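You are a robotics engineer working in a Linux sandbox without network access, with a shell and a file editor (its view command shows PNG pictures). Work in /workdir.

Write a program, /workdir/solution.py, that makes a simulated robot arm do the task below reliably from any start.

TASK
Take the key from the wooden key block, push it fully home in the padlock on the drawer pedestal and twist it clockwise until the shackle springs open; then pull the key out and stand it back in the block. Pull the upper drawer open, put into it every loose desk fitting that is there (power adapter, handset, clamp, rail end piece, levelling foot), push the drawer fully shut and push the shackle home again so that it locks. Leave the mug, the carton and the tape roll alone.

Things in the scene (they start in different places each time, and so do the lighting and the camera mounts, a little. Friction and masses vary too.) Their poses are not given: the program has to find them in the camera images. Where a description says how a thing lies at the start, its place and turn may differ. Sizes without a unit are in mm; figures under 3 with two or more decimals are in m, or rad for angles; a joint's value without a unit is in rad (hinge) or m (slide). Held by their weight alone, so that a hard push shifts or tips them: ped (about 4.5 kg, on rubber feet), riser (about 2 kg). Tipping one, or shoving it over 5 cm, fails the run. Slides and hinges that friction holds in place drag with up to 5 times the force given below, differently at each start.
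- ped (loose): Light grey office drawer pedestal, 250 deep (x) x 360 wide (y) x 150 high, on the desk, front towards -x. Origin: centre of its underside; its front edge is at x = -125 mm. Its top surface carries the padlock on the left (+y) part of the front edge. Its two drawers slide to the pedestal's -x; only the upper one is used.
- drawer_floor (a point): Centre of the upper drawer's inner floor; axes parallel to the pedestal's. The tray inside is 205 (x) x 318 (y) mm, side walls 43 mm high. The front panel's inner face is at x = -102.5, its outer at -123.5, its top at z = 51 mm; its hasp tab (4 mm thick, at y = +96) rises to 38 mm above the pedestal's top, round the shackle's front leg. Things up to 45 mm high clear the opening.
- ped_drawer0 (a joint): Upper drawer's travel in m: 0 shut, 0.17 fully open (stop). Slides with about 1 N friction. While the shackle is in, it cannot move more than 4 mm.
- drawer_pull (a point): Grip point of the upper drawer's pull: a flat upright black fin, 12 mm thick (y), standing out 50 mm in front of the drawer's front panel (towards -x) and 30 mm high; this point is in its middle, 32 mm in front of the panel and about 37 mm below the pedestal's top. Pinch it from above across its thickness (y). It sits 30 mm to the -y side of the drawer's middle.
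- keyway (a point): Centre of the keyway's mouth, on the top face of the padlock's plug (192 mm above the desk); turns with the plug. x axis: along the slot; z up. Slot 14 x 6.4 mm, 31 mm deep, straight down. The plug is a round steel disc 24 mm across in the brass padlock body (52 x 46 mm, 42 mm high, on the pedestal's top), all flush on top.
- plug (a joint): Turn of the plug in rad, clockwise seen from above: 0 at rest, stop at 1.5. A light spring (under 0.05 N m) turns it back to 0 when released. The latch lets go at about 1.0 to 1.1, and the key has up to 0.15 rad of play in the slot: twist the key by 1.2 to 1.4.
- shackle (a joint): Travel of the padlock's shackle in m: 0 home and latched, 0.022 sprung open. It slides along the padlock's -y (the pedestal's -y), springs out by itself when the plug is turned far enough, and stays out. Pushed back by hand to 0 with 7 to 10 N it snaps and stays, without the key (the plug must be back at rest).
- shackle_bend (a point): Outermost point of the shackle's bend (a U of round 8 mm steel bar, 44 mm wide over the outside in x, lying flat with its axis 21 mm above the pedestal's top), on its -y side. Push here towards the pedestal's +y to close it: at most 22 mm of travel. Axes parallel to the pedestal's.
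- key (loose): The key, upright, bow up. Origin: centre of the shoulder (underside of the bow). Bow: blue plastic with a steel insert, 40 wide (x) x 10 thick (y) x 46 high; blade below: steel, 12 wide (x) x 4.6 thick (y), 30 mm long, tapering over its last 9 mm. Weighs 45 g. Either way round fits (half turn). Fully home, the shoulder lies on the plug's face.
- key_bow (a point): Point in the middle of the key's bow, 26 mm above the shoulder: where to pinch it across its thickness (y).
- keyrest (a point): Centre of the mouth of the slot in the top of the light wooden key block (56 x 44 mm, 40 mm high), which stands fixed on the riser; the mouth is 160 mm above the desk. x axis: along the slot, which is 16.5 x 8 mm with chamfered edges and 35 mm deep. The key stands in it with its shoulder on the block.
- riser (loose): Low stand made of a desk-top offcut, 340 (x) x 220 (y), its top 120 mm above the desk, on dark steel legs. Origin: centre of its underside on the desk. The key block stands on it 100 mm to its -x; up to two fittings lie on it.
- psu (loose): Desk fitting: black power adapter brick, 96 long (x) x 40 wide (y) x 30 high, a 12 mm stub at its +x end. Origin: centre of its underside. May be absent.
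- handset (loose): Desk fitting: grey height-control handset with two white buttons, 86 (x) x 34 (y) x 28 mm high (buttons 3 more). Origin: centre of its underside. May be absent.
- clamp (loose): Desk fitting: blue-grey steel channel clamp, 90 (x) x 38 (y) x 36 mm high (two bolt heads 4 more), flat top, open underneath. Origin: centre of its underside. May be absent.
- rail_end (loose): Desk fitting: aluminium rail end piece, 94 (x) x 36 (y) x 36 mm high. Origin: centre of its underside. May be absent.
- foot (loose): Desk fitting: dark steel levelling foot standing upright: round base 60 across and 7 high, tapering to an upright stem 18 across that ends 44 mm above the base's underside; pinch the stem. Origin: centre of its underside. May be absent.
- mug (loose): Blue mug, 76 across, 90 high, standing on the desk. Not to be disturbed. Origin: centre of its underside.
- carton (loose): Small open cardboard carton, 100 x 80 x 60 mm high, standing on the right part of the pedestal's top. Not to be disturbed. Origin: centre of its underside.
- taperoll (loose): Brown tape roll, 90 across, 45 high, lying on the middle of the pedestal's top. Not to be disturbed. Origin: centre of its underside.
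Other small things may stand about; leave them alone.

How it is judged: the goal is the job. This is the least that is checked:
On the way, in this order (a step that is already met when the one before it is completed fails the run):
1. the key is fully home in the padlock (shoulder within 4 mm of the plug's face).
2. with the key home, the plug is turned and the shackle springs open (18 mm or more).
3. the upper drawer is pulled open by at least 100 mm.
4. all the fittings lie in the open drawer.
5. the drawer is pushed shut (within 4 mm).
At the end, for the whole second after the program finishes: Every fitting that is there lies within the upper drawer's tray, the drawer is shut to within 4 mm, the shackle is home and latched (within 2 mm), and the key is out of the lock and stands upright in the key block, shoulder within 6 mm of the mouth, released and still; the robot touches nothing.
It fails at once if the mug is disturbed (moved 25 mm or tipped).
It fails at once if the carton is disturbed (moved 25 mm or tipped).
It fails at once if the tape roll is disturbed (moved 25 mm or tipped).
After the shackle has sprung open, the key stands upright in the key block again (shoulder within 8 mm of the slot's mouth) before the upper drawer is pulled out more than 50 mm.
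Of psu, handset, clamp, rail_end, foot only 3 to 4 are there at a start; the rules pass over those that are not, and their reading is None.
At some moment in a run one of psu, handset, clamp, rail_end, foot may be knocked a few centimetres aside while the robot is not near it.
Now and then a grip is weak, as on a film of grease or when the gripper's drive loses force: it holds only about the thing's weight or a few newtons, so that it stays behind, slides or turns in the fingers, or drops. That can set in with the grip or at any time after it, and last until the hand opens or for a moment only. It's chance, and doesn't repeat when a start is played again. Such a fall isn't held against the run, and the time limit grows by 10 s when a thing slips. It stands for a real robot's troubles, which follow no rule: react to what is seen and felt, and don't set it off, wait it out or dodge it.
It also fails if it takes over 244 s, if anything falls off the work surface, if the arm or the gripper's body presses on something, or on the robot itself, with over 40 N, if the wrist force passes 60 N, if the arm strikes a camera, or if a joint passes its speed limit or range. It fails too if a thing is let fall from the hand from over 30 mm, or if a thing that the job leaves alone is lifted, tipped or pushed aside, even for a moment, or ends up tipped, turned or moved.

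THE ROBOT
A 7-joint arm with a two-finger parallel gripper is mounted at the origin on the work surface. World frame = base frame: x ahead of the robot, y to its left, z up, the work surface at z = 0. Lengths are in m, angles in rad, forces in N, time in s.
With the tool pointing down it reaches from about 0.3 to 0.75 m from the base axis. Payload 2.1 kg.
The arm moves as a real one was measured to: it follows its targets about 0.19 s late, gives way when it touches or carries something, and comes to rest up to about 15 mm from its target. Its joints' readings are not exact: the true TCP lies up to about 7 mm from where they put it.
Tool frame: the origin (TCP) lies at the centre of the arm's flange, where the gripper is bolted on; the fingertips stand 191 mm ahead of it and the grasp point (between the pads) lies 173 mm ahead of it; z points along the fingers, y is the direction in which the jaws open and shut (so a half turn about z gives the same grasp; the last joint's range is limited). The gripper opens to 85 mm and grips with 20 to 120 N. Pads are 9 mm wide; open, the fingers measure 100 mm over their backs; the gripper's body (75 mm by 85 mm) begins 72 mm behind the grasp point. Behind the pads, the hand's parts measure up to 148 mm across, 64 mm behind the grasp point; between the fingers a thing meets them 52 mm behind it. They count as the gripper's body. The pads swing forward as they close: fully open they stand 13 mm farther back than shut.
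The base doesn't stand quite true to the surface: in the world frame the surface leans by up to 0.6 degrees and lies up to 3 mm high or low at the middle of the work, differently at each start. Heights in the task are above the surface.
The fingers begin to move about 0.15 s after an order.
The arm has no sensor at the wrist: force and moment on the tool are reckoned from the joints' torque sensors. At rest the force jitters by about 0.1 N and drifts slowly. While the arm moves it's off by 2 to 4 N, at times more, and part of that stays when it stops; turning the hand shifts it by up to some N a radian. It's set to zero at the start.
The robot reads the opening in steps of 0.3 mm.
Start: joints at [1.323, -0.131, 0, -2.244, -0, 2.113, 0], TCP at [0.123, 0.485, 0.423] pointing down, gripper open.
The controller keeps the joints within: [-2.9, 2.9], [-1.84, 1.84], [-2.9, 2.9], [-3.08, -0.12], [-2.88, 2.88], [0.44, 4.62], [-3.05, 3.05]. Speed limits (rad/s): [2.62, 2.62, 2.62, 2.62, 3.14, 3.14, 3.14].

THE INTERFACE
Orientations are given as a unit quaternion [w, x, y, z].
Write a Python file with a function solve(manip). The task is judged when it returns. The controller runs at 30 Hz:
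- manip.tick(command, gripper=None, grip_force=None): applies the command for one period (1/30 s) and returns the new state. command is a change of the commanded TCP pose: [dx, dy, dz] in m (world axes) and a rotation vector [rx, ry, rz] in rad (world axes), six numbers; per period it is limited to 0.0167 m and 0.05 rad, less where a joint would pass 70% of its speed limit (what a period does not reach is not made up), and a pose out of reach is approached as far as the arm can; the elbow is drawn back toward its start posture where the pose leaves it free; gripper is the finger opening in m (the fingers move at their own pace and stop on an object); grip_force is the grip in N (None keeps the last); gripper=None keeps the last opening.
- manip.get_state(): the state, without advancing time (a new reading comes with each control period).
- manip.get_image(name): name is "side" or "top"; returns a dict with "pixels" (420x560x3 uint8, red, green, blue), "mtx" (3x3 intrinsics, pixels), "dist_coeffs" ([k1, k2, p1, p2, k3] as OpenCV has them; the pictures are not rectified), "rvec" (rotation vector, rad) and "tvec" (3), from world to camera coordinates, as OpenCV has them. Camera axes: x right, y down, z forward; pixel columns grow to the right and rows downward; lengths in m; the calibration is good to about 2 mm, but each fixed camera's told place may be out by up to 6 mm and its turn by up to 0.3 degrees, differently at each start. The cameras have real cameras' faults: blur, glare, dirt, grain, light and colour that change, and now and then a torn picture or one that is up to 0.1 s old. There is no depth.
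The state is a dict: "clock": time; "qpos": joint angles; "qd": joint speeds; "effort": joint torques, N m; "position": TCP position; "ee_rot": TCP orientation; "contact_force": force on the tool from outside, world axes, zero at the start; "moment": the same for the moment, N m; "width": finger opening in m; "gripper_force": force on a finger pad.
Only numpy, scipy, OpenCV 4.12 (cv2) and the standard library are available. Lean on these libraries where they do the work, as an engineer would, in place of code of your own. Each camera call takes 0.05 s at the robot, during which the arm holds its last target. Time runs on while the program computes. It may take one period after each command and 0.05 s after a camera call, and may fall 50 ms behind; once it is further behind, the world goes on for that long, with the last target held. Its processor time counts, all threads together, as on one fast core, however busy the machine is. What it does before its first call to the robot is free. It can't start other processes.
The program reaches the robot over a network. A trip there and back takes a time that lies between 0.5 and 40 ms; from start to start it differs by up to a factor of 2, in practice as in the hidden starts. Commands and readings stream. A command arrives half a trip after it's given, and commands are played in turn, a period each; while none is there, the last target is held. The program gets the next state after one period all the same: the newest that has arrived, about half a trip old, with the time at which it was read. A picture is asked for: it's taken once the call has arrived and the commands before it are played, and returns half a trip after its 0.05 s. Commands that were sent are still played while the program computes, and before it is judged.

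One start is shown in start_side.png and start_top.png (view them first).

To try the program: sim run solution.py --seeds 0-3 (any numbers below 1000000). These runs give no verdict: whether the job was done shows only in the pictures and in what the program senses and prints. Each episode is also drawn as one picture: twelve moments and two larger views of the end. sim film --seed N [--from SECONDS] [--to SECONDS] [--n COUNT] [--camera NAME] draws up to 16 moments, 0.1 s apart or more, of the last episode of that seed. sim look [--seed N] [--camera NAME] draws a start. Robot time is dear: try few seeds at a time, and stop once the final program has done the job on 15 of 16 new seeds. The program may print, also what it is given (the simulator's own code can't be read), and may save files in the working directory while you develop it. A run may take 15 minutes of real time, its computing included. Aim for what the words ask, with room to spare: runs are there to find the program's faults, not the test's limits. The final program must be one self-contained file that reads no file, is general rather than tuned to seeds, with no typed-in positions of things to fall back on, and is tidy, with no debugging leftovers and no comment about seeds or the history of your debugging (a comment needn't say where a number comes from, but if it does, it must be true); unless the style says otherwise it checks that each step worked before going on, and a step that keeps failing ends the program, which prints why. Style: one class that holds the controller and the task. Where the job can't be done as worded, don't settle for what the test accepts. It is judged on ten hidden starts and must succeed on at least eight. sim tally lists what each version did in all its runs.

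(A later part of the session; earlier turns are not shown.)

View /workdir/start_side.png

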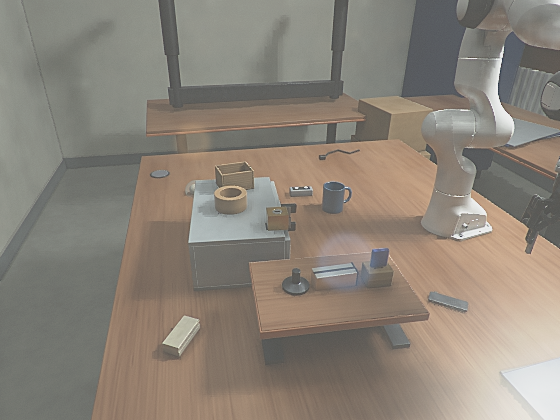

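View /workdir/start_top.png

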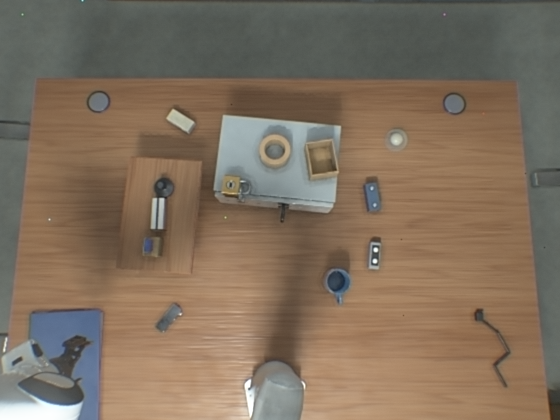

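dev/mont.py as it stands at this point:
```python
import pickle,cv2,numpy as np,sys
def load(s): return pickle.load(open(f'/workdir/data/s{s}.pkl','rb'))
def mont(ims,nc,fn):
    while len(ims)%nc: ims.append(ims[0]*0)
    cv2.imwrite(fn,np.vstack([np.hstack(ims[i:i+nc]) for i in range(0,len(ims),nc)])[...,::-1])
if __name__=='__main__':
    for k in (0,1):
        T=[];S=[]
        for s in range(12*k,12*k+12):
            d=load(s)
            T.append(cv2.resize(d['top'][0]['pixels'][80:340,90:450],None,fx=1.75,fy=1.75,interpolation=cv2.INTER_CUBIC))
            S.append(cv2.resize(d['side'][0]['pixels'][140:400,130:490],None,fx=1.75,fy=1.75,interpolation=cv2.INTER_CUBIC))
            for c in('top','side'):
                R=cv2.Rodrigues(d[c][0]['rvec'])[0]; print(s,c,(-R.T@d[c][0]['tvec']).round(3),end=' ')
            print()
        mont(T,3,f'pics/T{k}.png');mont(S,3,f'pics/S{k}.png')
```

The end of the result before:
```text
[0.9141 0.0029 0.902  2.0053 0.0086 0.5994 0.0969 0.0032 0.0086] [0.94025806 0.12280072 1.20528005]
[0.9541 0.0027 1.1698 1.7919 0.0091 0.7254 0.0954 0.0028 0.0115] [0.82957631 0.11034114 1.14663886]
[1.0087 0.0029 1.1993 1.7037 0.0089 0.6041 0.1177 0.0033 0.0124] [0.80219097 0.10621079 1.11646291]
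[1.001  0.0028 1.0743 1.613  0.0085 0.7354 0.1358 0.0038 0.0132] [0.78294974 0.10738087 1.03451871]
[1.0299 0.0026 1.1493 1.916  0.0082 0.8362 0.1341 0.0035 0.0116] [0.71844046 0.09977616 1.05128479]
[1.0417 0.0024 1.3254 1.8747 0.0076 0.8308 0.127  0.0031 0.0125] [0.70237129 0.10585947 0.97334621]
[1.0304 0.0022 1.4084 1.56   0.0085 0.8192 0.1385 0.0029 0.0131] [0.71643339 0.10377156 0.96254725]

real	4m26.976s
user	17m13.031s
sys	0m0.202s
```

```bash
cd /workdir; cat > dev/vis.py <<'E'
"""Unlock the pedestal, put the loose desk fittings in its upper drawer and lock it again.

Things are found by template search in the top picture and refined by fitting their faces.
Touch and the side camera then tie the pictures to the arm's own coordinates.
Lengths are in metres, except in the shape tables, which are in millimetres.
"""
from collections import deque
from itertools import product
from types import SimpleNamespace

import cv2
import numpy as np
from scipy.optimize import minimize
from scipy.spatial.transform import Rotation

MM = 1e-3
X, Y, Z = np.eye(3)


# ---------------------------------------------------------------- poses (4x4 matrices)

def pose(position=(0, 0, 0), yaw=0.0, pitch=0.0, roll=0.0):
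    frame = np.eye(4)
    frame[:3, :3] = Rotation.from_euler("ZYX", [yaw, pitch, roll]).as_matrix()
    frame[:3, 3] = position
    return frame


def shifted(frame, offset):
    """The frame moved by an offset in world axes."""
    moved = frame.copy()
    moved[:3, 3] += offset
    return moved


def to_world(frame, points):
    return np.asarray(points) @ frame[:3, :3].T + frame[:3, 3]


def to_local(frame, points):
    return (np.asarray(points) - frame[:3, 3]) @ frame[:3, :3]


def yaw_of(frame):
    return np.arctan2(-frame[0, 1], frame[1, 1])


def fold(yaw):
    """The yaw, or its half turn, whichever is nearer to zero."""
    return (yaw + np.pi / 2) % np.pi - np.pi / 2


def twist_between(start, end):
    turn = Rotation.from_matrix(end[:3, :3] @ start[:3, :3].T).as_rotvec()
    return np.r_[end[:3, 3] - start[:3, 3], turn]


def twisted(frame, twist):
    moved = shifted(frame, twist[:3])
    moved[:3, :3] = Rotation.from_rotvec(twist[3:]).as_matrix() @ frame[:3, :3]
    return moved


# ---------------------------------------------------------------- shapes
# A shape is a list of (corners, rough colour) faces, later ones hiding earlier ones.

WOOD, BLACK, WHITE = (150, 112, 85), (45, 45, 48), (215, 215, 215)
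GREY, SLATE, BLUE, BRASS = (160, 165, 170), (75, 88, 115), (70, 105, 145), (170, 140, 70)


def rectangle(length, width, x=0, y=0):
    return np.array([[1, 1], [-1, 1], [-1, -1], [1, -1]]) * [length / 2, width / 2] + [x, y]


def circle(diameter, x=0, y=0, corners=16):
    angles = np.arange(corners) * 2 * np.pi / corners
    return np.c_[np.cos(angles), np.sin(angles)] * diameter / 2 + [x, y]


def flat(outline, height, colour):
    return [(np.c_[outline, np.full(len(outline), height)] * MM, colour)]


def prism(outline, bottom, top, colour):
    (low, _), (high, _) = flat(outline, bottom, colour) + flat(outline, top, colour)
    sides = [np.array([low[i - 1], low[i], high[i], high[i - 1]]) for i in range(len(low))]
    return [(face, colour) for face in sides + [high]]


def placed(shape, frame):
    return [(to_world(frame, corners), colour) for corners, colour in shape]


def fitting(size, shape):
    return SimpleNamespace(size=np.array(size) * MM, shape=shape)


FITTINGS = {
    "psu": fitting((96, 40, 30), prism(rectangle(96, 40), 0, 30, BLACK)
                   + flat(rectangle(50, 27), 30, WHITE)),
    "handset": fitting((86, 34, 28), prism(rectangle(86, 34), 0, 28, GREY)
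                       + flat(rectangle(68, 22), 28, BLACK)
                       + flat(circle(15, -18), 31, WHITE) + flat(circle(15, 18), 31, WHITE)),
    "clamp": fitting((90, 38, 36), prism(rectangle(90, 38), 0, 36, SLATE)
                     + flat(circle(12, -28), 40, WHITE) + flat(circle(12, 28), 40, WHITE)),
    "rail_end": fitting((94, 36, 36), prism(rectangle(94, 36), 0, 36, GREY)
                        + flat(rectangle(94, 6), 36, BLACK)),
    "foot": fitting((60, 60, 44), prism(circle(61, corners=10), 0, 7, BLACK)
                    + prism(circle(19, corners=6), 12, 44, BLACK)),
}
PEDESTAL = (flat(rectangle(270, 360, -10), 150, GREY)
            + flat(rectangle(52, 46, -101, 125), 192, BRASS))
PADLOCK = (prism(rectangle(52, 46), -42, 0, BRASS) + flat(circle(24), 0, GREY)
           + flat(rectangle(14, 6.4), 0, BLACK))
BLOCK = prism(rectangle(56, 44), -40, 0, WOOD)
BOW = prism(rectangle(40, 10), 0, 46, BLUE)
BLADE = prism(rectangle(12, 4.6), -27, 0, GREY)
MUG = prism(circle(77, corners=12), 0, 90, BLUE) + flat(circle(64), 90, (40, 55, 80))


# ---------------------------------------------------------------- vision

def make_view(frames):
    """Merge pictures from one camera into a rectified view with its projection matrix."""
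    stack = np.array([frame["pixels"] for frame in frames])
    pixels = stack.sum(0, dtype=np.float32)
    if len(frames) > 2:
        pixels = (pixels - stack.min(0) - stack.max(0)) / (len(frames) - 2)
    else:
        pixels /= len(frames)
    camera = frames[0]
    if np.any(camera["dist_coeffs"]):
        maps = cv2.initUndistortRectifyMap(camera["mtx"], camera["dist_coeffs"], None,
                                           camera["mtx"], pixels.shape[1::-1], cv2.CV_32FC1)
        pixels = cv2.remap(pixels, *maps, cv2.INTER_CUBIC).clip(0, 255)
    turn = cv2.Rodrigues(camera["rvec"])[0]
    return SimpleNamespace(pixels=pixels, matrix=camera["mtx"] @ np.c_[turn, camera["tvec"]],
                           eye=-turn.T @ camera["tvec"])


def project(view, points):
    image = points @ view.matrix[:, :3].T + view.matrix[:, 3]
    return image[..., :2] / image[..., 2:]


def along_ray(view, point, plane_point, normal):
    """Where the line of sight through a point meets a plane."""
    ray = point - view.eye
    return view.eye + ray * ((plane_point - view.eye) @ normal) / (ray @ normal)


def plan_view(view, area, height, cell):
    """The picture laid onto a level plane; columns run along x and rows along y."""
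    low, high = np.asarray(area)
    grid = np.array([[cell, 0, low[0]], [0, cell, low[1]], [0, 0, height], [0, 0, 1]])
    size = np.round((high - low) / cell).astype(int)
    return cv2.warpPerspective(view.pixels, view.matrix @ grid, size,
                               flags=cv2.INTER_LINEAR | cv2.WARP_INVERSE_MAP,
                               borderMode=cv2.BORDER_REPLICATE)


def tone_and_warmth(pixels):
    """Log brightness and log red-to-blue ratio: light only adds a constant to either."""
    return cv2.transform(np.log(pixels + 20), np.array([[0.2, 0.2, 0.2], [1.5, 0, -1.5]]))


def blueness(pixels):
    red, green, blue = np.moveaxis(pixels, -1, 0)
    return (blue - np.maximum(red, green)) / (blue + green + 40)


def search(view, shape, area, base, yaws, level=None, cell=3 * MM):
    """Best match (score, pose) of a shape standing at height `base` within an area."""
    tops = [face for face in shape if np.ptp(face[0][:, 2]) == 0]
    outline = tops[0][0]
    plan = tone_and_warmth(plan_view(view, area, base + outline[0, 2], cell))
    best = (-1.0, None)
    for yaw in yaws:
        turn = pose(yaw=yaw)
        half = np.ceil(abs(to_world(turn, outline)[:, :2]).max(0) / cell).astype(int) + 4
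        size = 2 * half + 1
        canvas = np.full((*size[::-1] * 3, 4), (*WOOD, 0), np.uint8)
        for corners, colour in placed(tops, turn):
            corners = (corners[:, :2] / cell + half) * 3 + 1
            cv2.fillConvexPoly(canvas, np.int32(corners * 16), (*colour, 1), shift=4)
        canvas = cv2.resize(np.float32(canvas), size, interpolation=cv2.INTER_AREA)
        mask = cv2.dilate(canvas[..., 3], cv2.getStructuringElement(cv2.MORPH_ELLIPSE, (9, 9)))
        template = tone_and_warmth(cv2.GaussianBlur(canvas[..., :3], (0, 0), 0.8))
        scores = np.nan_to_num(cv2.matchTemplate(plan, template, cv2.TM_CCOEFF_NORMED,
                               mask=np.uint8(mask > 0.5)), posinf=0)
        _, score, _, corner = cv2.minMaxLoc(scores)
        if score > best[0]:
            best = score, pose([*(area[0] + (corner + half) * cell), base], yaw)
    return best


def fit_faces(view, shape_at, steps, margin=3):
    """Parameters for which shape_at(parameters) best explains the picture, and the misfit.

    Each face, and each sector of the background, may take any colour, so the light does not
    matter. The misfit is the share of the pixels' variance that is left unexplained.
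    """
    fine = 5
    steps = np.asarray(steps, float)
    outline = project(view, np.vstack([corners for corners, _ in shape_at(0 * steps)]))
    low = np.floor(outline.min(0)).astype(int) - margin - 2
    size = np.ceil(outline.max(0)).astype(int) + margin + 3 - low
    crop = cv2.getRectSubPix(view.pixels, size, low + (size - 1) / 2)

    def coverage(parameters):
        labels = np.zeros(size[::-1] * fine, np.uint8)
        count = 0
        for corners, _ in shape_at(parameters):
            polygon = np.int32(((project(view, corners) - low + 0.5) * fine - 0.5) * 16)
            if cv2.contourArea(polygon, oriented=True) < 0:
                count += 1
                cv2.fillConvexPoly(labels, polygon, count, shift=4)
        layers = [cv2.resize(cv2.compare(labels, label + 1, cv2.CMP_EQ), size,
                             interpolation=cv2.INTER_AREA) for label in range(count)]
        return np.atleast_3d(cv2.GaussianBlur(np.float32(cv2.merge(layers)) / 255, (5, 5), 0.6))

    disc = cv2.getStructuringElement(cv2.MORPH_ELLIPSE, (2 * margin + 1,) * 2)
    rows, columns = np.nonzero(cv2.dilate(coverage(0 * steps).sum(2), disc) > 0.3)
    colours = crop[rows, columns].astype(float)
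    colours -= 0.6 * colours.mean(1, keepdims=True)
    bearing = np.arctan2(rows - rows.mean(), columns - columns.mean())
    sectors = np.exp(6 * np.cos(bearing[:, None] - np.arange(8) * np.pi / 4))
    sectors /= sectors.sum(1, keepdims=True)
    colours -= colours.mean(0)

    def misfit(scaled):
        faces = coverage(scaled * steps)[rows, columns]
        basis = np.c_[faces, sectors * (1 - faces.sum(1, keepdims=True))]
        gram = basis.T @ basis + 0.05 * np.eye(basis.shape[1])
        left = colours - basis @ np.linalg.solve(gram, basis.T @ colours)
        return np.sum(left ** 2) / (np.sum(colours ** 2) + 1)

    simplex = np.vstack([np.full(len(steps), -0.3), np.eye(len(steps))])
    result = minimize(misfit, simplex[0], method="Nelder-Mead", options=dict(
        initial_simplex=simplex, xatol=0.08, fatol=1e-3, maxfev=45 * len(steps)))
    return result.x * steps, result.fun


def refine(view, shape, frame, turn=True, passes=2):
    """The frame moved in its plane so that the shape fits the picture, and the misfit."""
    steps = [3 * MM, 3 * MM, 0.08] if turn else [3 * MM, 3 * MM]

    def moved(change):
        return frame @ pose([*change[:2], 0], *change[2:])

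    for _ in range(passes):
        change, misfit = fit_faces(view, lambda change: placed(shape, moved(change)), steps)
        frame = moved(change)
    return frame, misfit


def around(frame, reach):
    return np.array([frame[:2, 3] - reach, frame[:2, 3] + reach])
E
cat > dev/vt.py <<'E'
from vis import *; from mont import *; import time
cv2.setNumThreads(1); np.set_printoptions(precision=1,suppress=True,linewidth=200)
AREA=np.array([[.15,-.65],[1.05,.65]])
def draw(v,shape,sc=6,r=25):
    c=project(v,np.vstack([a for a,_ in shape])).mean(0).round()
    im=cv2.resize(cv2.getRectSubPix(v.pixels,(2*r+1,)*2,c),None,fx=sc,fy=sc,interpolation=cv2.INTER_CUBIC).clip(0,255).astype(np.uint8)
    for a,_ in shape:
        p=np.int32((project(v,a)-c+r+.5)*sc)
        if cv2.contourArea(p,True)<0: cv2.polylines(im,[p],True,(0,255,0))
    return im
if __name__=='__main__':
  ims=[];RES={}
  for s in range(24):
    d=load(s);t0=time.process_time();top=make_view(d['top']);side=make_view(d['side'])
    sc,ped=search(top,PEDESTAL,AREA,0,np.arange(-.4,.41,.05),cell=8*MM)
    body=prism(rectangle(268,360,-9),8,150,GREY)
    ped,mf=refine(top,body,ped);t1=time.process_time()
    lock=ped@pose([-.101,.125,.192]);lt,m1=refine(top,PADLOCK,lock,False);ls,m2=refine(side,PADLOCK,lt,False,3)
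    b=[cv2.GaussianBlur(blueness(plan_view(v,AREA,.185,.003)).clip(0),(0,0),3) for v in(top,side)]
    k=pose([*(AREA[0]+np.array(cv2.minMaxLoc(b[0]*b[1])[3])*.003),.16])
    ks,m4=refine(side,BLOCK+BOW,k,True,3);kt,m3=refine(top,BLOCK+BOW,pose(k[:3,3],yaw_of(ks)),True)
    t2=time.process_time()
    sm,mug=search(top,MUG,AREA,0,[0])
    print(s,'ped %.2f'%sc,ped[:2,3]*1e3,'%.1f'%np.degrees(yaw_of(ped)),'lock',to_local(ped,lt[:3,3])[:2]*1e3,(ls-lt)[:2,3]*1e3,'key',kt[:2,3]*1e3,(ks-kt)[:2,3]*1e3,np.degrees([yaw_of(kt),yaw_of(ks)]),np.array([m1,m2,m3,m4])*100,'mug %.2f'%sm,to_local(ped,mug[:3,3])[:2]*1e3,'t %.1f %.1f'%(t1-t0,t2-t1))
    RES[s]=dict(ped=ped,lock=lt,key=kt,mug=mug)
    o=''
    for n,f in FITTINGS.items():
        yaws=[0] if n=='foot' else np.arange(-9,9)*np.pi/18
        a=search(top,f.shape,np.array([[.15,-.6],[.8,.6]]),0,yaws);b=search(top,f.shape,around(kt@pose([.1,0,0]),.18),.12,yaws)
        o+=f' {n} {a[0]:.2f} {a[1][:2,3]*1e3} r{b[0]:.2f}|';RES[s][n]=b if n in('foot','rail_end') else a
    print('   ',o,'%.1f'%(time.process_time()-t2))
    if s<12: ims+=[draw(top,placed(PADLOCK,lt),4),draw(side,placed(PADLOCK,ls),4),draw(top,placed(BLOCK+BOW,kt),4),draw(side,placed(BLOCK+BOW,ks),4)]
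  mont(ims,8,'pics/z.png');pickle.dump(RES,open('data/res.pkl','wb'))
E
OMP_NUM_THREADS=1 python3 dev/vt.py
```

View /workdir/pics/z.png

```text
0 ped 0.72 [704.6 -34.8] -6.4 lock [-99.2 124.7] [-5.1 -0.9] key [374.  373.6] [-4.8 -8.2] [1.4 1.8] [19.1 22.6 11.  22.1] mug 0.87 [-367.9 -216.3] t 0.3 0.2
     psu 0.78 [ 534. -330.] r0.66| handset 0.79 [210. 339.] r0.70| clamp 0.82 [210. 336.] r0.74| rail_end 0.79 [492. 390.] r0.85| foot 0.73 [ 309. -225.] r0.59| 1.9
1 ped 0.71 [720.2 -48.4] -3.0 lock [-93.7 122.9] [ 6.2 -3.6] key [406.6 351.8] [  9.2 -13.8] [9.1 9.3] [14.7 27.4 25.5 11.2] mug 0.83 [-394.4 -217.5] t 0.3 0.2
     psu 0.74 [ 591. -294.] r0.59| handset 0.76 [ 591. -297.] r0.54| clamp 0.86 [ 591. -294.] r0.62| rail_end 0.81 [ 591. -294.] r0.67| foot 0.67 [ 312. -267.] r0.69| 1.9
2 ped 0.78 [707.3  -7. ] -4.1 lock [-93.  125.3] [4.3 9.8] key [413.5 367.6] [6.3 5.3] [-9.6 -4.5] [28.6 25.4 12.3 17.9] mug 0.87 [-332.5 -217.5] t 0.3 0.2
     psu 0.77 [ 390. -312.] r0.42| handset 0.86 [ 615. -363.] r0.53| clamp 0.92 [ 390. -312.] r0.59| rail_end 0.87 [ 390. -312.] r0.50| foot 0.89 [627. 378.] r0.89| 1.9
3 ped 0.74 [701.4 -66.9] 0.9 lock [-97.8 122.7] [-0.5  2.5] key [380.6 421.7] [3.8 8.1] [1.3 1.3] [25.5 34.5 14.5 27.8] mug 0.83 [-391.4 -117.7] t 0.3 0.3
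     psu 0.76 [ 471. -345.] r0.62| handset 0.83 [207. 330.] r0.64| clamp 0.87 [ 468. -345.] r0.69| rail_end 0.84 [ 468. -345.] r0.75| foot 0.78 [585. 471.] r0.79| 2.0
4 ped 0.76 [690.8 -36.8] 2.9 lock [-95.9 124.6] [9.  3.2] key [448.7 331.8] [6.7 0.1] [-2.7  0.7] [32.  32.7 11.1 19.8] mug 0.88 [-379.3 -116.8] t 0.3 0.2
     psu 0.86 [ 600. -354.] r0.44| handset 0.81 [ 468. -387.] r0.53| clamp 0.91 [ 468. -387.] r0.58| rail_end 0.85 [ 468. -387.] r0.53| foot 0.89 [660. 354.] r0.90| 1.9
5 ped 0.68 [742.5 -20.2] -2.6 lock [-96.5 122.1] [3.5 1.6] key [413.5 352.6] [-1.4 -8.9] [-5.   1.8] [14.7 21.2 20.6 14.2] mug 0.83 [121.3 603.3] t 0.3 0.2
     psu 0.71 [ 510. -321.] r0.43| handset 0.82 [207. 333.] r0.52| clamp 0.85 [210. 330.] r0.57| rail_end 0.83 [210. 330.] r0.50| foot 0.85 [624. 375.] r0.88| 1.9
6 ped 0.75 [712.6  87.7] -4.0 lock [-96.7 125.7] [ 1.3 -0.8] key [361.6 418.7] [ 0.5 -2.1] [1.1 0.6] [19.1 31.3 10.6 27.1] mug 0.88 [-330.  -290.7] t 0.3 0.2
     psu 0.76 [ 513. -336.] r0.59| handset 0.82 [207. 330.] r0.64| clamp 0.89 [ 510. -336.] r0.69| rail_end 0.83 [ 510. -336.] r0.75| foot 0.75 [ 360. -195.] r0.76| 2.0
7 ped 0.70 [703.2 -49.3] -4.9 lock [-99.9 122.4] [ 4.7 -2.5] key [463.6 360.2] [ 3.  -3.8] [1.6 1.3] [21.7 20.6  9.7 17.5] mug 0.86 [-368.3 -213. ] t 0.4 0.2
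     psu 0.75 [ 474. -369.] r0.63| handset 0.84 [207. 330.] r0.66| clamp 0.89 [ 471. -366.] r0.72| rail_end 0.84 [ 471. -366.] r0.80| foot 0.76 [ 315. -246.] r0.56| 2.2
8 ped 0.71 [717.5  10.1] -4.0 lock [-96.5 124. ] [-2.  -5.6] key [361.3 361.7] [-2.6 -5.3] [7.  4.9] [22.7 32.  10.2 28. ] mug 0.85 [-388.2 -259.1] t 0.4 0.3
     psu 0.82 [ 516. -405.] r0.58| handset 0.76 [207. 333.] r0.62| clamp 0.78 [210. 330.] r0.66| rail_end 0.73 [210. 330.] r0.74| foot 0.77 [561. 411.] r0.78| 2.2
9 ped 0.74 [705.6 -32.2] 3.2 lock [-96.3 122.9] [ 3.4 20.3] key [395.1 413.2] [1.1 3.5] [3.5 4.5] [19.  29.9 12.  33.6] mug 0.86 [-390.7 -152.2] t 0.3 0.3
     psu 0.74 [213. 336.] r0.67| handset 0.85 [213. 336.] r0.74| clamp 0.87 [213. 336.] r0.76| rail_end 0.85 [213. 336.] r0.87| foot 0.69 [ 321. -222.] r0.58| 2.1
10 ped 0.77 [749.3   8.6] -5.2 lock [-97.5 123.2] [1.7 8. ] key [412.  335.9] [-0.6  0.8] [6.8 6. ] [19.8 22.9  9.6 25.3] mug 0.85 [-386.7 -277.8] t 0.4 0.3
     psu 0.72 [213. 333.] r0.62| handset 0.88 [ 567. -303.] r0.64| clamp 0.86 [210. 333.] r0.67| rail_end 0.82 [210. 333.] r0.76| foot 0.78 [612. 402.] r0.78| 2.1
11 ped 0.77 [707.9 -20.1] -5.2 lock [-96.  123.7] [14.8 -0.6] key [344.4 420.8] [16.7  2.4] [6.8 4.9] [37.2 24.8 14.4 23.3] mug 0.84 [-353.4 -285.2] t 0.3 0.3
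     psu 0.67 [ 405. -414.] r0.62| handset 0.80 [ 402. -417.] r0.67| clamp 0.78 [ 405. -414.] r0.70| rail_end 0.80 [ 402. -414.] r0.77| foot 0.79 [549. 480.] r0.80| 2.1
12 ped 0.76 [707.1  12.9] -2.8 lock [-94.5 124. ] [ 3.  -5.7] key [362.7 366.8] [ 1.7 -9.3] [4.9 5.1] [18.4 27.9 25.8 16. ] mug 0.84 [-354.  -299.3] t 0.3 0.3
     psu 0.75 [ 582. -303.] r0.60| handset 0.82 [207. 339.] r0.63| clamp 0.89 [ 582. -303.] r0.68| rail_end 0.86 [ 582. -300.] r0.79| foot 0.78 [570. 423.] r0.80| 2.1
13 ped 0.71 [751.2  26.9] -1.8 lock [-93.5 125.5] [-4.4 -6.2] key [418.3 427.6] [ -9.3 -14.3] [-12.8  -1.8] [34.  22.5 17.3 23.7] mug 0.87 [-387.5 -311.4] t 0.3 0.3
     psu 0.81 [ 486. -294.] r0.62| handset 0.83 [210. 339.] r0.67| clamp 0.87 [210. 336.] r0.70| rail_end 0.88 [210. 336.] r0.80| foot 0.80 [618. 426.] r0.82| 2.0
14 ped 0.71 [710.5  41.3] -4.0 lock [-98.4 124.6] [ 8.  -5.5] key [342.9 389.3] [10.1 -7.7] [9.1 3.4] [27.1 24.1 19.9 14.4] mug 0.86 [-319.7 -237.2] t 0.3 0.3
     psu 0.88 [ 633. -306.] r0.45| handset 0.80 [ 468. -354.] r0.54| clamp 0.90 [ 465. -354.] r0.58| rail_end 0.85 [ 465. -354.] r0.49| foot 0.85 [540. 450.] r0.89| 2.0
15 ped 0.74 [730.1  24.7] 4.7 lock [-95.2 123.6] [-0.   5.9] key [421.9 383.6] [0.5 2.5] [0.7 3.9] [16.6 26.5 21.  22.6] mug 0.87 [-394.4 -208.3] t 0.3 0.2
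     psu 0.76 [ 474. -348.] r0.61| handset 0.80 [ 558. -315.] r0.65| clamp 0.88 [ 558. -312.] r0.68| rail_end 0.83 [ 558. -312.] r0.77| foot 0.71 [636. 408.] r0.73| 2.0
16 ped 0.77 [696.7 -53.7] -1.7 lock [-96.8 124.8] [ 6.9 -7.3] key [391.8 383. ] [ 8.  -2.9] [3.3 6.3] [17.1 27.3 14.1 17.5] mug 0.86 [-354.  -231.8] t 0.3 0.3
     psu 0.74 [ 495. -402.] r0.43| handset 0.80 [207. 327.] r0.52| clamp 0.88 [ 492. -399.] r0.55| rail_end 0.84 [ 495. -399.] r0.49| foot 0.78 [603. 417.] r0.80| 2.0
17 ped 0.70 [722.5 -43.7] -1.9 lock [-95.6 123.1] [  5.8 -17.2] key [404.  336.8] [  3.7 -14.2] [-0.7 -3.2] [14.9 26.  12.8 26. ] mug 0.86 [-356.7 -177.5] t 0.3 0.3
     psu 0.73 [ 483. -381.] r0.63| handset 0.76 [204. 336.] r0.68| clamp 0.86 [ 480. -381.] r0.71| rail_end 0.83 [ 480. -381.] r0.84| foot 0.90 [609. 357.] r0.90| 2.0
18 ped 0.74 [729.7 -55.2] 2.8 lock [-98.5 122.3] [1.6 5.3] key [397.  388.9] [-0.4 -0.4] [-2.2 -2. ] [14.7 27.3  9.8 15.6] mug 0.87 [-381.9 -177.3] t 0.3 0.2
     psu 0.72 [213. 333.] r0.60| handset 0.89 [ 573. -330.] r0.68| clamp 0.85 [210. 333.] r0.69| rail_end 0.82 [210. 333.] r0.76| foot 0.79 [600. 441.] r0.79| 1.9
19 ped 0.79 [703.3  -3.5] -5.3 lock [-101.1  122.9] [ 5.4 -8.9] key [405.6 386.7] [ 5.7 -5.2] [4.3 3.8] [18.8 21.4 10.9 22.7] mug 0.89 [-370.9 -238. ] t 0.3 0.2
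     psu 0.77 [ 504. -402.] r0.62| handset 0.86 [207. 339.] r0.70| clamp 0.91 [ 504. -399.] r0.73| rail_end 0.85 [ 504. -399.] r0.83| foot 0.84 [612. 432.] r0.83| 2.0
20 ped 0.72 [719.7 -48.1] 0.2 lock [-102.3  124.8] [ 6.9 -0.6] key [380.3 337.6] [11.7  6.3] [7.2 8.5] [22.3 31.5  9.5 24. ] mug 0.84 [170.4 621.5] t 0.3 0.3
     psu 0.76 [ 591. -372.] r0.62| handset 0.80 [207. 327.] r0.64| clamp 0.90 [ 591. -372.] r0.68| rail_end 0.84 [ 591. -372.] r0.76| foot 0.82 [591. 369.] r0.84| 2.0
21 ped 0.75 [710.8 -10.2] -0.0 lock [-101.9  123.6] [-5.5  1.5] key [403.7 364.9] [-4.1 -2.1] [-12.3  -4.9] [24.3 31.3 13.9 21.2] mug 0.89 [-350.7 -189.9] t 0.3 0.2
     psu 0.78 [ 555. -345.] r0.67| handset 0.86 [210. 342.] r0.74| clamp 0.92 [ 552. -345.] r0.76| rail_end 0.86 [ 552. -345.] r0.85| foot 0.88 [609. 372.] r0.89| 1.9
22 ped 0.72 [710.8 -70.1] 1.6 lock [-97.1 124.8] [1.3 4.3] key [425.6 383.2] [ 1.6 -0.6] [1.7 2.6] [15.7 28.8  9.  21.5] mug 0.82 [ 159.6 -515.6] t 0.3 0.3
     psu 0.71 [ 540. -339.] r0.64| handset 0.86 [207. 333.] r0.69| clamp 0.86 [207. 330.] r0.73| rail_end 0.83 [210. 330.] r0.80| foot 0.83 [636. 414.] r0.82| 2.0
23 ped 0.74 [723.   -3.2] -5.5 lock [-99.5 124. ] [ 0.1 -1.4] key [379.2 397.1] [ 0.7 -0.3] [4.1 1.8] [17.3 22.  12.3 25.3] mug 0.85 [-349.4 -285.3] t 0.3 0.2
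     psu 0.77 [ 549. -381.] r0.61| handset 0.85 [207. 330.] r0.65| clamp 0.89 [ 546. -381.] r0.69| rail_end 0.84 [ 546. -378.] r0.79| foot 0.89 [585. 441.] r0.89| 1.9
```

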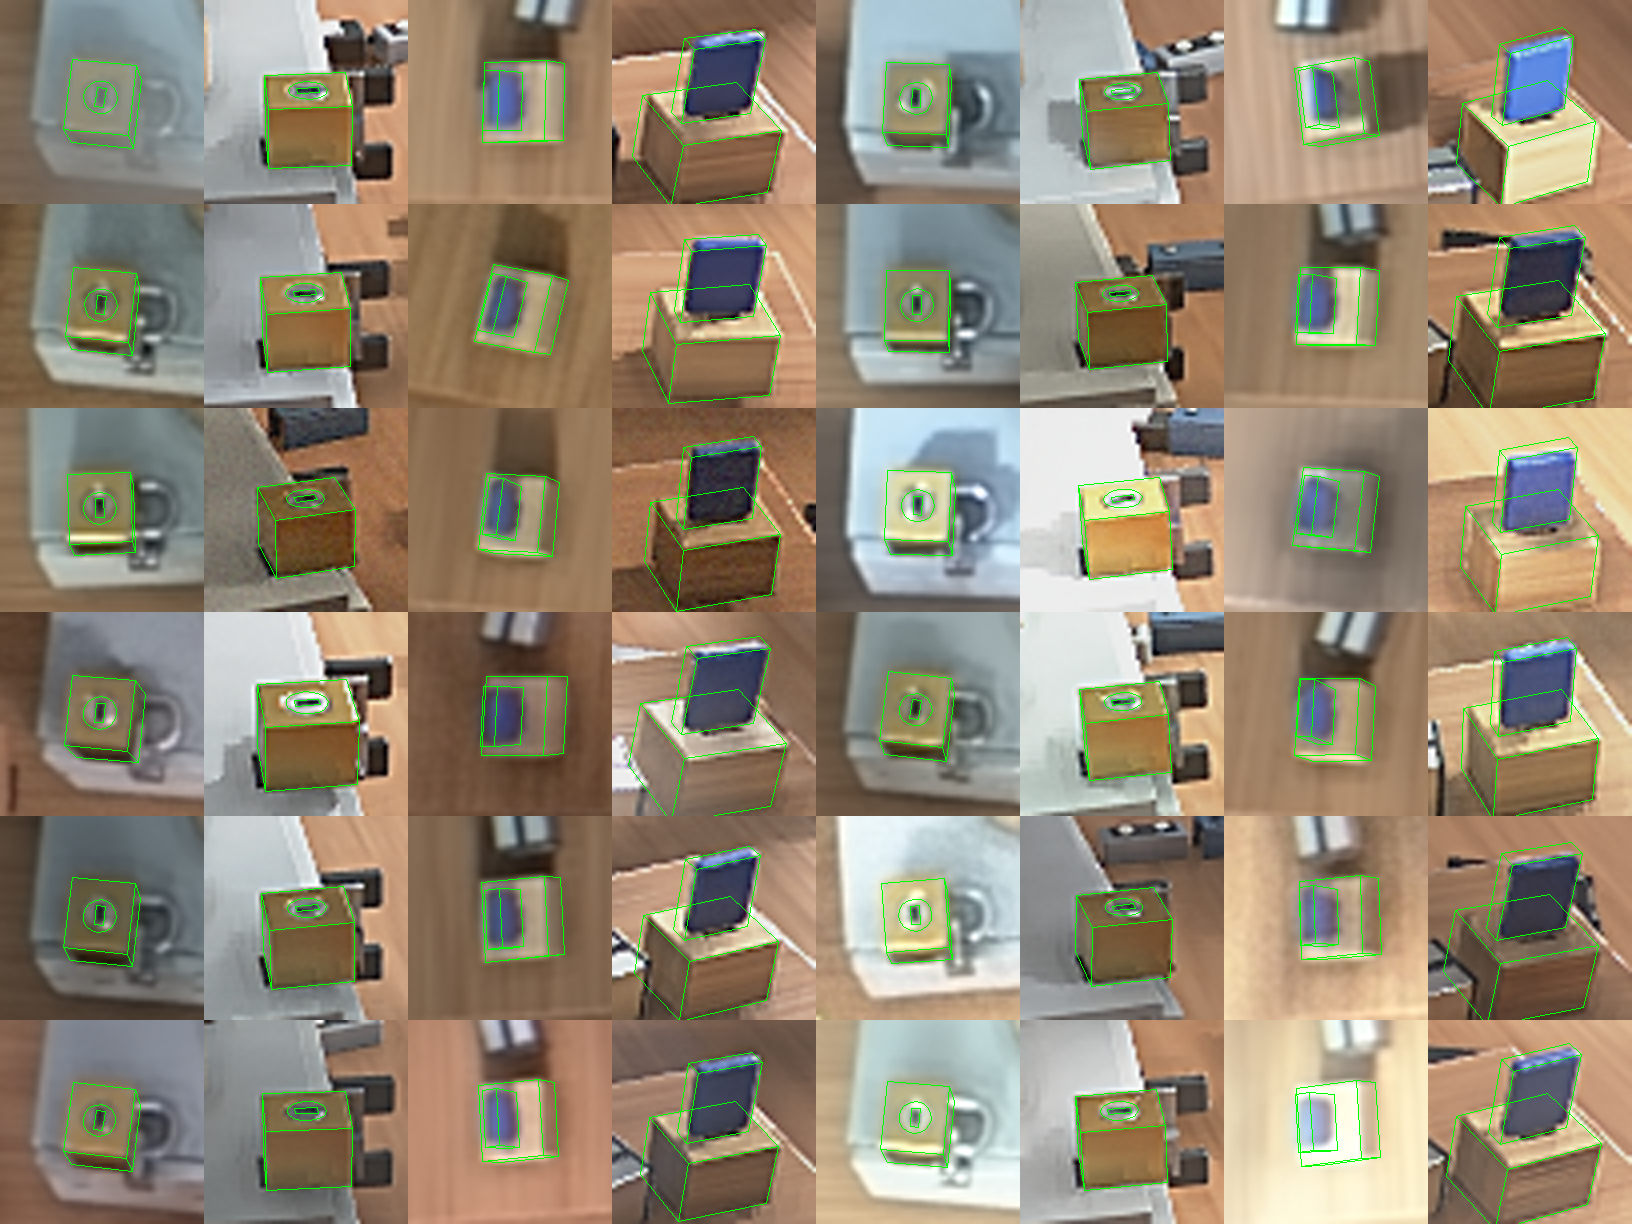

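```bash
cd /workdir; python3 - <<'E'
s=open('dev/vis.py').read()
a=s.index('def tone_and_warmth');b=s.index('def fit_faces')
s=s[:a]+'''def tone_and_warmth(pixels):
    """Log brightness and log red-to-blue ratio: light only adds a constant to either."""
    red, green, blue = cv2.split(np.log(pixels + 20))
    return (red + green + blue) / 3, red - blue


def blueness(pixels):
    red, green, blue = cv2.split(pixels)
    return ((blue - np.maximum(red, green)) / (blue + green + 40)).clip(0)


def disc(radius):
    return cv2.getStructuringElement(cv2.MORPH_ELLIPSE, (2 * radius + 1,) * 2)


def correlate(image, template, mask):
    """Masked normalised correlation, damped where the image has far less contrast."""
    weights = np.float32(mask) / np.count_nonzero(mask)
    template = template - np.sum(weights * template)
    contrast = np.sum(weights * template ** 2)
    image = image - image.mean()
    variance = cv2.filter2D(image ** 2, -1, weights) - cv2.filter2D(image, -1, weights) ** 2
    covariance = cv2.filter2D(image, -1, weights * template)
    return (covariance / np.sqrt(contrast * (variance + 0.015 * contrast))).clip(0)


def search(view, shape, area, base, yaws, marked=False, allowed=None, cell=3 * MM):
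    """Best match (score, pose) of a shape standing at height `base` within an area.

    The outline is matched by its colour against the wood. Brightness is matched too: on the
    top face alone if that is `marked`. `allowed` may rule out some of the positions.
    """
    tops = [face for face in shape if np.ptp(face[0][:, 2]) == 0]
    outline = tops[0][0]
    tone, warmth = tone_and_warmth(plan_view(view, area, base + outline[0, 2], cell))
    rows, columns = np.indices(tone.shape)
    places = np.dstack([area[0][0] + columns * cell, area[0][1] + rows * cell, 0 * rows + base])
    valid = allowed(places) if allowed else True
    best = (-1.0, None)
    for yaw in yaws:
        turn = pose(yaw=yaw)
        half = np.ceil(abs(to_world(turn, outline)[:, :2]).max(0) / cell).astype(int) + 4
        size = 2 * half + 1
        canvas = np.full((*size[::-1] * 3, 4), (*WOOD, 0), np.uint8)
        for corners, colour in placed(tops, turn):
            corners = (corners[:, :2] / cell + half) * 3 + 1
            cv2.fillConvexPoly(canvas, np.int32(corners * 16), (*colour, 1), shift=4)
        canvas = cv2.resize(np.float32(canvas), size, interpolation=cv2.INTER_AREA)
        expected = tone_and_warmth(cv2.GaussianBlur(canvas[..., :3], (0, 0), 0.8))
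        wide = cv2.dilate(canvas[..., 3], disc(4)) > 0.5
        scores = np.sqrt(correlate(tone, expected[0], canvas[..., 3] > 0.9 if marked else wide)
                         * correlate(warmth, expected[1], wide)) * valid
        _, score, _, (column, row) = cv2.minMaxLoc(scores)
        if score > best[0]:
            best = score, pose(places[row, column], yaw)
    return best


'''+s[b:]
s=s.replace("    disc = cv2.getStructuringElement(cv2.MORPH_ELLIPSE, (2 * margin + 1,) * 2)\n","").replace("sum(2), disc)","sum(2), disc(margin))")
s=s.replace("BOW = prism(rectangle(40, 10), 0, 46, BLUE)","BOW = prism(rectangle(39, 7), 1, 45, BLUE)")
s=s.replace('''PEDESTAL = (flat(rectangle(270, 360, -10), 150, GREY)
            + flat(rectangle(52, 46, -101, 125), 192, BRASS))''','''PEDESTAL = (prism(rectangle(250, 360), 6, 150, GREY)
            + prism(rectangle(18, 354, -137), 12, 146, GREY))''')
open('dev/vis.py','w').write(s)
s=open('dev/vt.py').read()
s=s.replace("body=prism(rectangle(268,360,-9),8,150,GREY)","body=PEDESTAL").replace("0,yaws)","0,yaws,n!='foot')").replace(".12,yaws)",".12,yaws,n!='foot')").replace("search(top,MUG,AREA","search(top,MUG,np.array([[.15,-.6],[.8,.6]])")
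s=s.replace("    if s<12: ims+=","    ims+=[draw(top,placed(PEDESTAL,ped),2,75)]\n    if 0: ims+=").replace("mont(ims,8","mont(ims,6")
s=s.replace(",(ls-lt)[:2,3]*1e3,'key',kt[:2,3]*1e3,(ks-kt)[:2,3]*1e3",",'key'")
open('dev/vt.py','w').write(s)
E
OMP_NUM_THREADS=1 python3 dev/vt.py
```

View /workdir/pics/z.png

```text
0 ped 0.71 [705.3 -35.1] -6.0 lock [-99.2 125.5] key [1.7 0.1] [19.2 22.9 11.  19.5] mug 0.83 [-372.8 -215.2] t 0.4 0.2
     psu 0.85 [ 534. -330.] r0.51| handset 0.83 [ 432. -327.] r0.44| clamp 0.55 [ 423. -321.] r0.52| rail_end 0.87 [489. 393.] r0.88| foot 0.75 [ 309. -222.] r0.29| 2.1
1 ped 0.66 [721.  -48.5] -3.2 lock [-95.1 122.9] key [5.4 8. ] [14.7 27.1 26.5  9.7] mug 0.73 [-394.5 -216.9] t 0.4 0.2
     psu 0.70 [ 798. -384.] r0.50| handset 0.74 [ 498. -315.] r0.48| clamp 0.59 [ 594. -297.] r0.46| rail_end 0.77 [522. 411.] r0.75| foot 0.82 [798. -60.] r0.59| 2.3
2 ped 0.59 [712.   -7.6] -4.0 lock [-97.4 125.9] key [ -9.7 -10.4] [28.6 25.5 11.1 15.4] mug 0.80 [-340.6 -217.7] t 0.4 0.2
     psu 0.68 [ 798. -402.] r0.56| handset 0.84 [ 618. -366.] r0.43| clamp 0.86 [ 387. -315.] r0.53| rail_end 0.49 [207. 327.] r0.41| foot 0.81 [630. 378.] r0.86| 2.2
3 ped 0.61 [703.4 -67.2] 1.2 lock [-99.7 123.1] key [ 0.8 -1.6] [25.7 34.3 14.2 25. ] mug 0.80 [-396.8 -113.6] t 0.4 0.3
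     psu 0.79 [ 570. -339.] r0.53| handset 0.58 [198. 336.] r0.47| clamp 0.83 [ 465. -348.] r0.48| rail_end 0.79 [492. 468.] r0.78| foot 0.74 [ 306. -204.] r0.76| 2.2
4 ped 0.54 [693.1 -36.7] 3.1 lock [-97.7 124.8] key [-3.2 -1.3] [32.1 32.7 11.2 18.1] mug 0.83 [-382.  -116.6] t 0.4 0.2
     psu 0.89 [ 600. -354.] r0.42| handset 0.50 [654. 345.] r0.43| clamp 0.86 [ 465. -390.] r0.46| rail_end 0.49 [198. 327.] r0.39| foot 0.82 [660. 354.] r0.87| 2.1
5 ped 0.71 [742.8 -20.3] -2.5 lock [-96.3 122.5] key [-5.1  0.3] [14.7 21.2 19.8 12.6] mug 0.78 [-152.5  362.1] t 0.4 0.2
     psu 0.77 [ 588. -357.] r0.45| handset 0.48 [414. 411.] r0.44| clamp 0.78 [ 504. -318.] r0.51| rail_end 0.50 [ 654. -162.] r0.31| foot 0.78 [624. 375.] r0.83| 2.2
6 ped 0.62 [715.3  87.8] -3.4 lock [-97.9 126.5] key [ 1.4 -0.2] [19.4 31.2 10.  24.6] mug 0.86 [-335.7 -288.5] t 0.5 0.2
     psu 0.74 [ 798. -408.] r0.54| handset 0.77 [ 594. -285.] r0.45| clamp 0.85 [ 510. -339.] r0.52| rail_end 0.81 [471. 471.] r0.78| foot 0.80 [798. 117.] r0.76| 2.2
7 ped 0.65 [705.  -49.4] -4.2 lock [-100.2  123.5] key [-0.1 -1.3] [21.6 20.9  9.8 15.3] mug 0.80 [-372.9 -206.5] t 0.4 0.2
     psu 0.77 [ 798. -402.] r0.54| handset 0.72 [ 561. -363.] r0.36| clamp 0.85 [ 468. -369.] r0.50| rail_end 0.79 [585. 387.] r0.79| foot 0.77 [ 315. -243.] r0.26| 2.2
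8 ped 0.61 [721.3  10.1] -3.0 lock [-97.9 125.7] key [7.1 5.5] [22.8 31.7 10.  24.8] mug 0.83 [-396.8 -250.1] t 0.5 0.3
     psu 0.87 [ 516. -408.] r0.54| handset 0.55 [198. 339.] r0.45| clamp 0.51 [798.  39.] r0.49| rail_end 0.84 [465. 408.] r0.81| foot 0.76 [798.  39.] r0.76| 2.1
9 ped 0.62 [707.1 -32. ] 3.4 lock [-97.7 123. ] key [4. 4.] [19.  29.8 12.  28.8] mug 0.72 [-392.6 -148.9] t 0.4 0.2
     psu 0.63 [ 798. -399.] r0.47| handset 0.77 [ 486. -378.] r0.41| clamp 0.80 [ 387. -384.] r0.49| rail_end 0.90 [498. 474.] r0.90| foot 0.67 [ 321. -216.] r0.40| 2.2
10 ped 0.64 [751.1   8.4] -4.6 lock [-98.1 124.3] key [6.2 6.5] [19.6 22.9  9.5 24.8] mug 0.84 [-394.1 -275.1] t 0.4 0.2
     psu 0.75 [ 798. -402.] r0.54| handset 0.85 [ 567. -306.] r0.45| clamp 0.60 [ 555. -303.] r0.48| rail_end 0.86 [522. 393.] r0.82| foot 0.78 [ 333. -249.] r0.76| 2.2
11 ped 0.63 [709.9 -20.1] -5.0 lock [-97.5 123.7] key [6.3 4.7] [36.8 24.4 11.8 19.5] mug 0.76 [-359.9 -282. ] t 0.4 0.3
     psu 0.65 [ 798. -399.] r0.52| handset 0.79 [ 405. -420.] r0.42| clamp 0.47 [ 798. -396.] r0.47| rail_end 0.80 [450. 462.] r0.79| foot 0.71 [552. 483.] r0.75| 2.1
12 ped 0.74 [709.2  12.4] -3.1 lock [-97.2 124. ] key [3.8 4.1] [18.4 27.9 26.7 14. ] mug 0.74 [-354.6 -296.2] t 0.4 0.2
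     psu 0.75 [ 798. -396.] r0.53| handset 0.76 [ 468. -360.] r0.46| clamp 0.86 [ 585. -303.] r0.51| rail_end 0.88 [471. 393.] r0.85| foot 0.75 [ 339. -285.] r0.71| 2.2
13 ped 0.70 [754.1  27. ] -2.3 lock [-97.4 124.6] key [-14.5  -4.4] [34.1 22.4 17.  18.1] mug 0.70 [-387.8 -312.8] t 0.4 0.3
     psu 0.86 [ 486. -294.] r0.52| handset 0.78 [ 582. -303.] r0.48| clamp 0.56 [ 573. -300.] r0.49| rail_end 0.87 [525. 453.] r0.87| foot 0.69 [ 351. -288.] r0.68| 2.0
14 ped 0.72 [711.  41.] -4.1 lock [-99.3 124.6] key [9.1 3.1] [27.  24.2 21.4 13.3] mug 0.76 [-209.4  365.1] t 0.4 0.3
     psu 0.90 [ 633. -306.] r0.37| handset 0.53 [540. 438.] r0.49| clamp 0.83 [ 465. -357.] r0.49| rail_end 0.53 [612. -90.] r0.37| foot 0.73 [543. 450.] r0.80| 2.1
15 ped 0.69 [731.2  24.7] 4.5 lock [-96.4 123.4] key [2.3 2.6] [16.5 26.5 21.1 18.2] mug 0.69 [-397.7 -207.1] t 0.4 0.2
     psu 0.82 [ 474. -351.] r0.51| handset 0.50 [633. 399.] r0.43| clamp 0.88 [ 558. -315.] r0.49| rail_end 0.81 [537. 414.] r0.81| foot 0.68 [ 354. -231.] r0.66| 2.0
16 ped 0.70 [697.9 -53.6] -1.5 lock [-97.6 124.7] key [2.7 4.6] [17.1 27.2 14.9 14.9] mug 0.73 [-356.1 -228.6] t 0.4 0.2
     psu 0.74 [ 798. -405.] r0.42| handset 0.77 [ 588. -393.] r0.45| clamp 0.85 [ 492. -402.] r0.54| rail_end 0.54 [ 777. -243.] r0.49| foot 0.83 [756. -27.] r0.77| 2.2
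17 ped 0.64 [725.9 -43.9] -1.3 lock [-97.7 124.2] key [-4.8 -6.6] [15.1 26.8 13.8 21.2] mug 0.79 [-365.1 -174.5] t 0.5 0.3
     psu 0.61 [ 798. -396.] r0.47| handset 0.74 [ 381. -363.] r0.45| clamp 0.78 [ 480. -384.] r0.51| rail_end 0.89 [519. 381.] r0.87| foot 0.86 [798. -48.] r0.87| 2.1
18 ped 0.64 [730.  -55.2] 3.1 lock [-98.  122.6] key [-2.6 -3.7] [14.7 27.2  8.5 10.6] mug 0.72 [-119.6  473.3] t 0.4 0.2
     psu 0.73 [ 798. -396.] r0.47| handset 0.84 [ 573. -333.] r0.51| clamp 0.63 [ 564. -324.] r0.43| rail_end 0.79 [507. 420.] r0.79| foot 0.76 [603. 441.] r0.80| 2.1
19 ped 0.64 [703.7  -3.5] -5.3 lock [-101.5  123.1] key [3.3 1.7] [18.7 21.4 11.6 18.5] mug 0.84 [-371.7 -235.6] t 0.4 0.2
     psu 0.71 [ 798. -393.] r0.49| handset 0.50 [ 300. -222.] r0.45| clamp 0.81 [ 501. -402.] r0.45| rail_end 0.78 [519. 438.] r0.79| foot 0.80 [ 309. -219.] r0.82| 2.1
20 ped 0.55 [718.5 -49.3] -0.1 lock [-101.6  124.9] key [7.5 6.3] [22.2 31.   9.8 20.2] mug 0.78 [-418.3 -164.3] t 0.4 0.3
     psu 0.76 [ 798. -408.] r0.54| handset 0.51 [198. 336.] r0.45| clamp 0.83 [ 591. -375.] r0.47| rail_end 0.76 [492. 363.] r0.74| foot 0.76 [ 297. -228.] r0.77| 2.1
21 ped 0.65 [711.5  -9.9] 0.4 lock [-102.   124.2] key [-11.4  -8.4] [24.1 30.5 15.6 18.4] mug 0.83 [-355.9 -188.6] t 0.4 0.2
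     psu 0.68 [ 798. -399.] r0.47| handset 0.54 [210. 345.] r0.46| clamp 0.86 [ 552. -348.] r0.43| rail_end 0.82 [513. 360.] r0.79| foot 0.81 [609. 372.] r0.86| 2.1
22 ped 0.63 [712. -70.] 1.9 lock [-97.5 125.2] key [2.8 0.6] [16.  28.8 10.  19.5] mug 0.71 [-78.4 459.9] t 0.4 0.2
     psu 0.76 [ 798. -408.] r0.57| handset 0.72 [ 450. -357.] r0.44| clamp 0.78 [ 543. -339.] r0.52| rail_end 0.87 [540. 420.] r0.83| foot 0.74 [636. 417.] r0.79| 2.2
23 ped 0.70 [724.1  -3.4] -4.8 lock [-99.2 125.2] key [ 1.8 -0.4] [17.4 21.5 12.3 21.4] mug 0.82 [-356.9 -279.6] t 0.4 0.2
     psu 0.77 [ 798. -411.] r0.53| handset 0.52 [582. 432.] r0.46| clamp 0.87 [ 546. -384.] r0.46| rail_end 0.76 [489. 432.] r0.76| foot 0.80 [588. 441.] r0.85| 2.1
```

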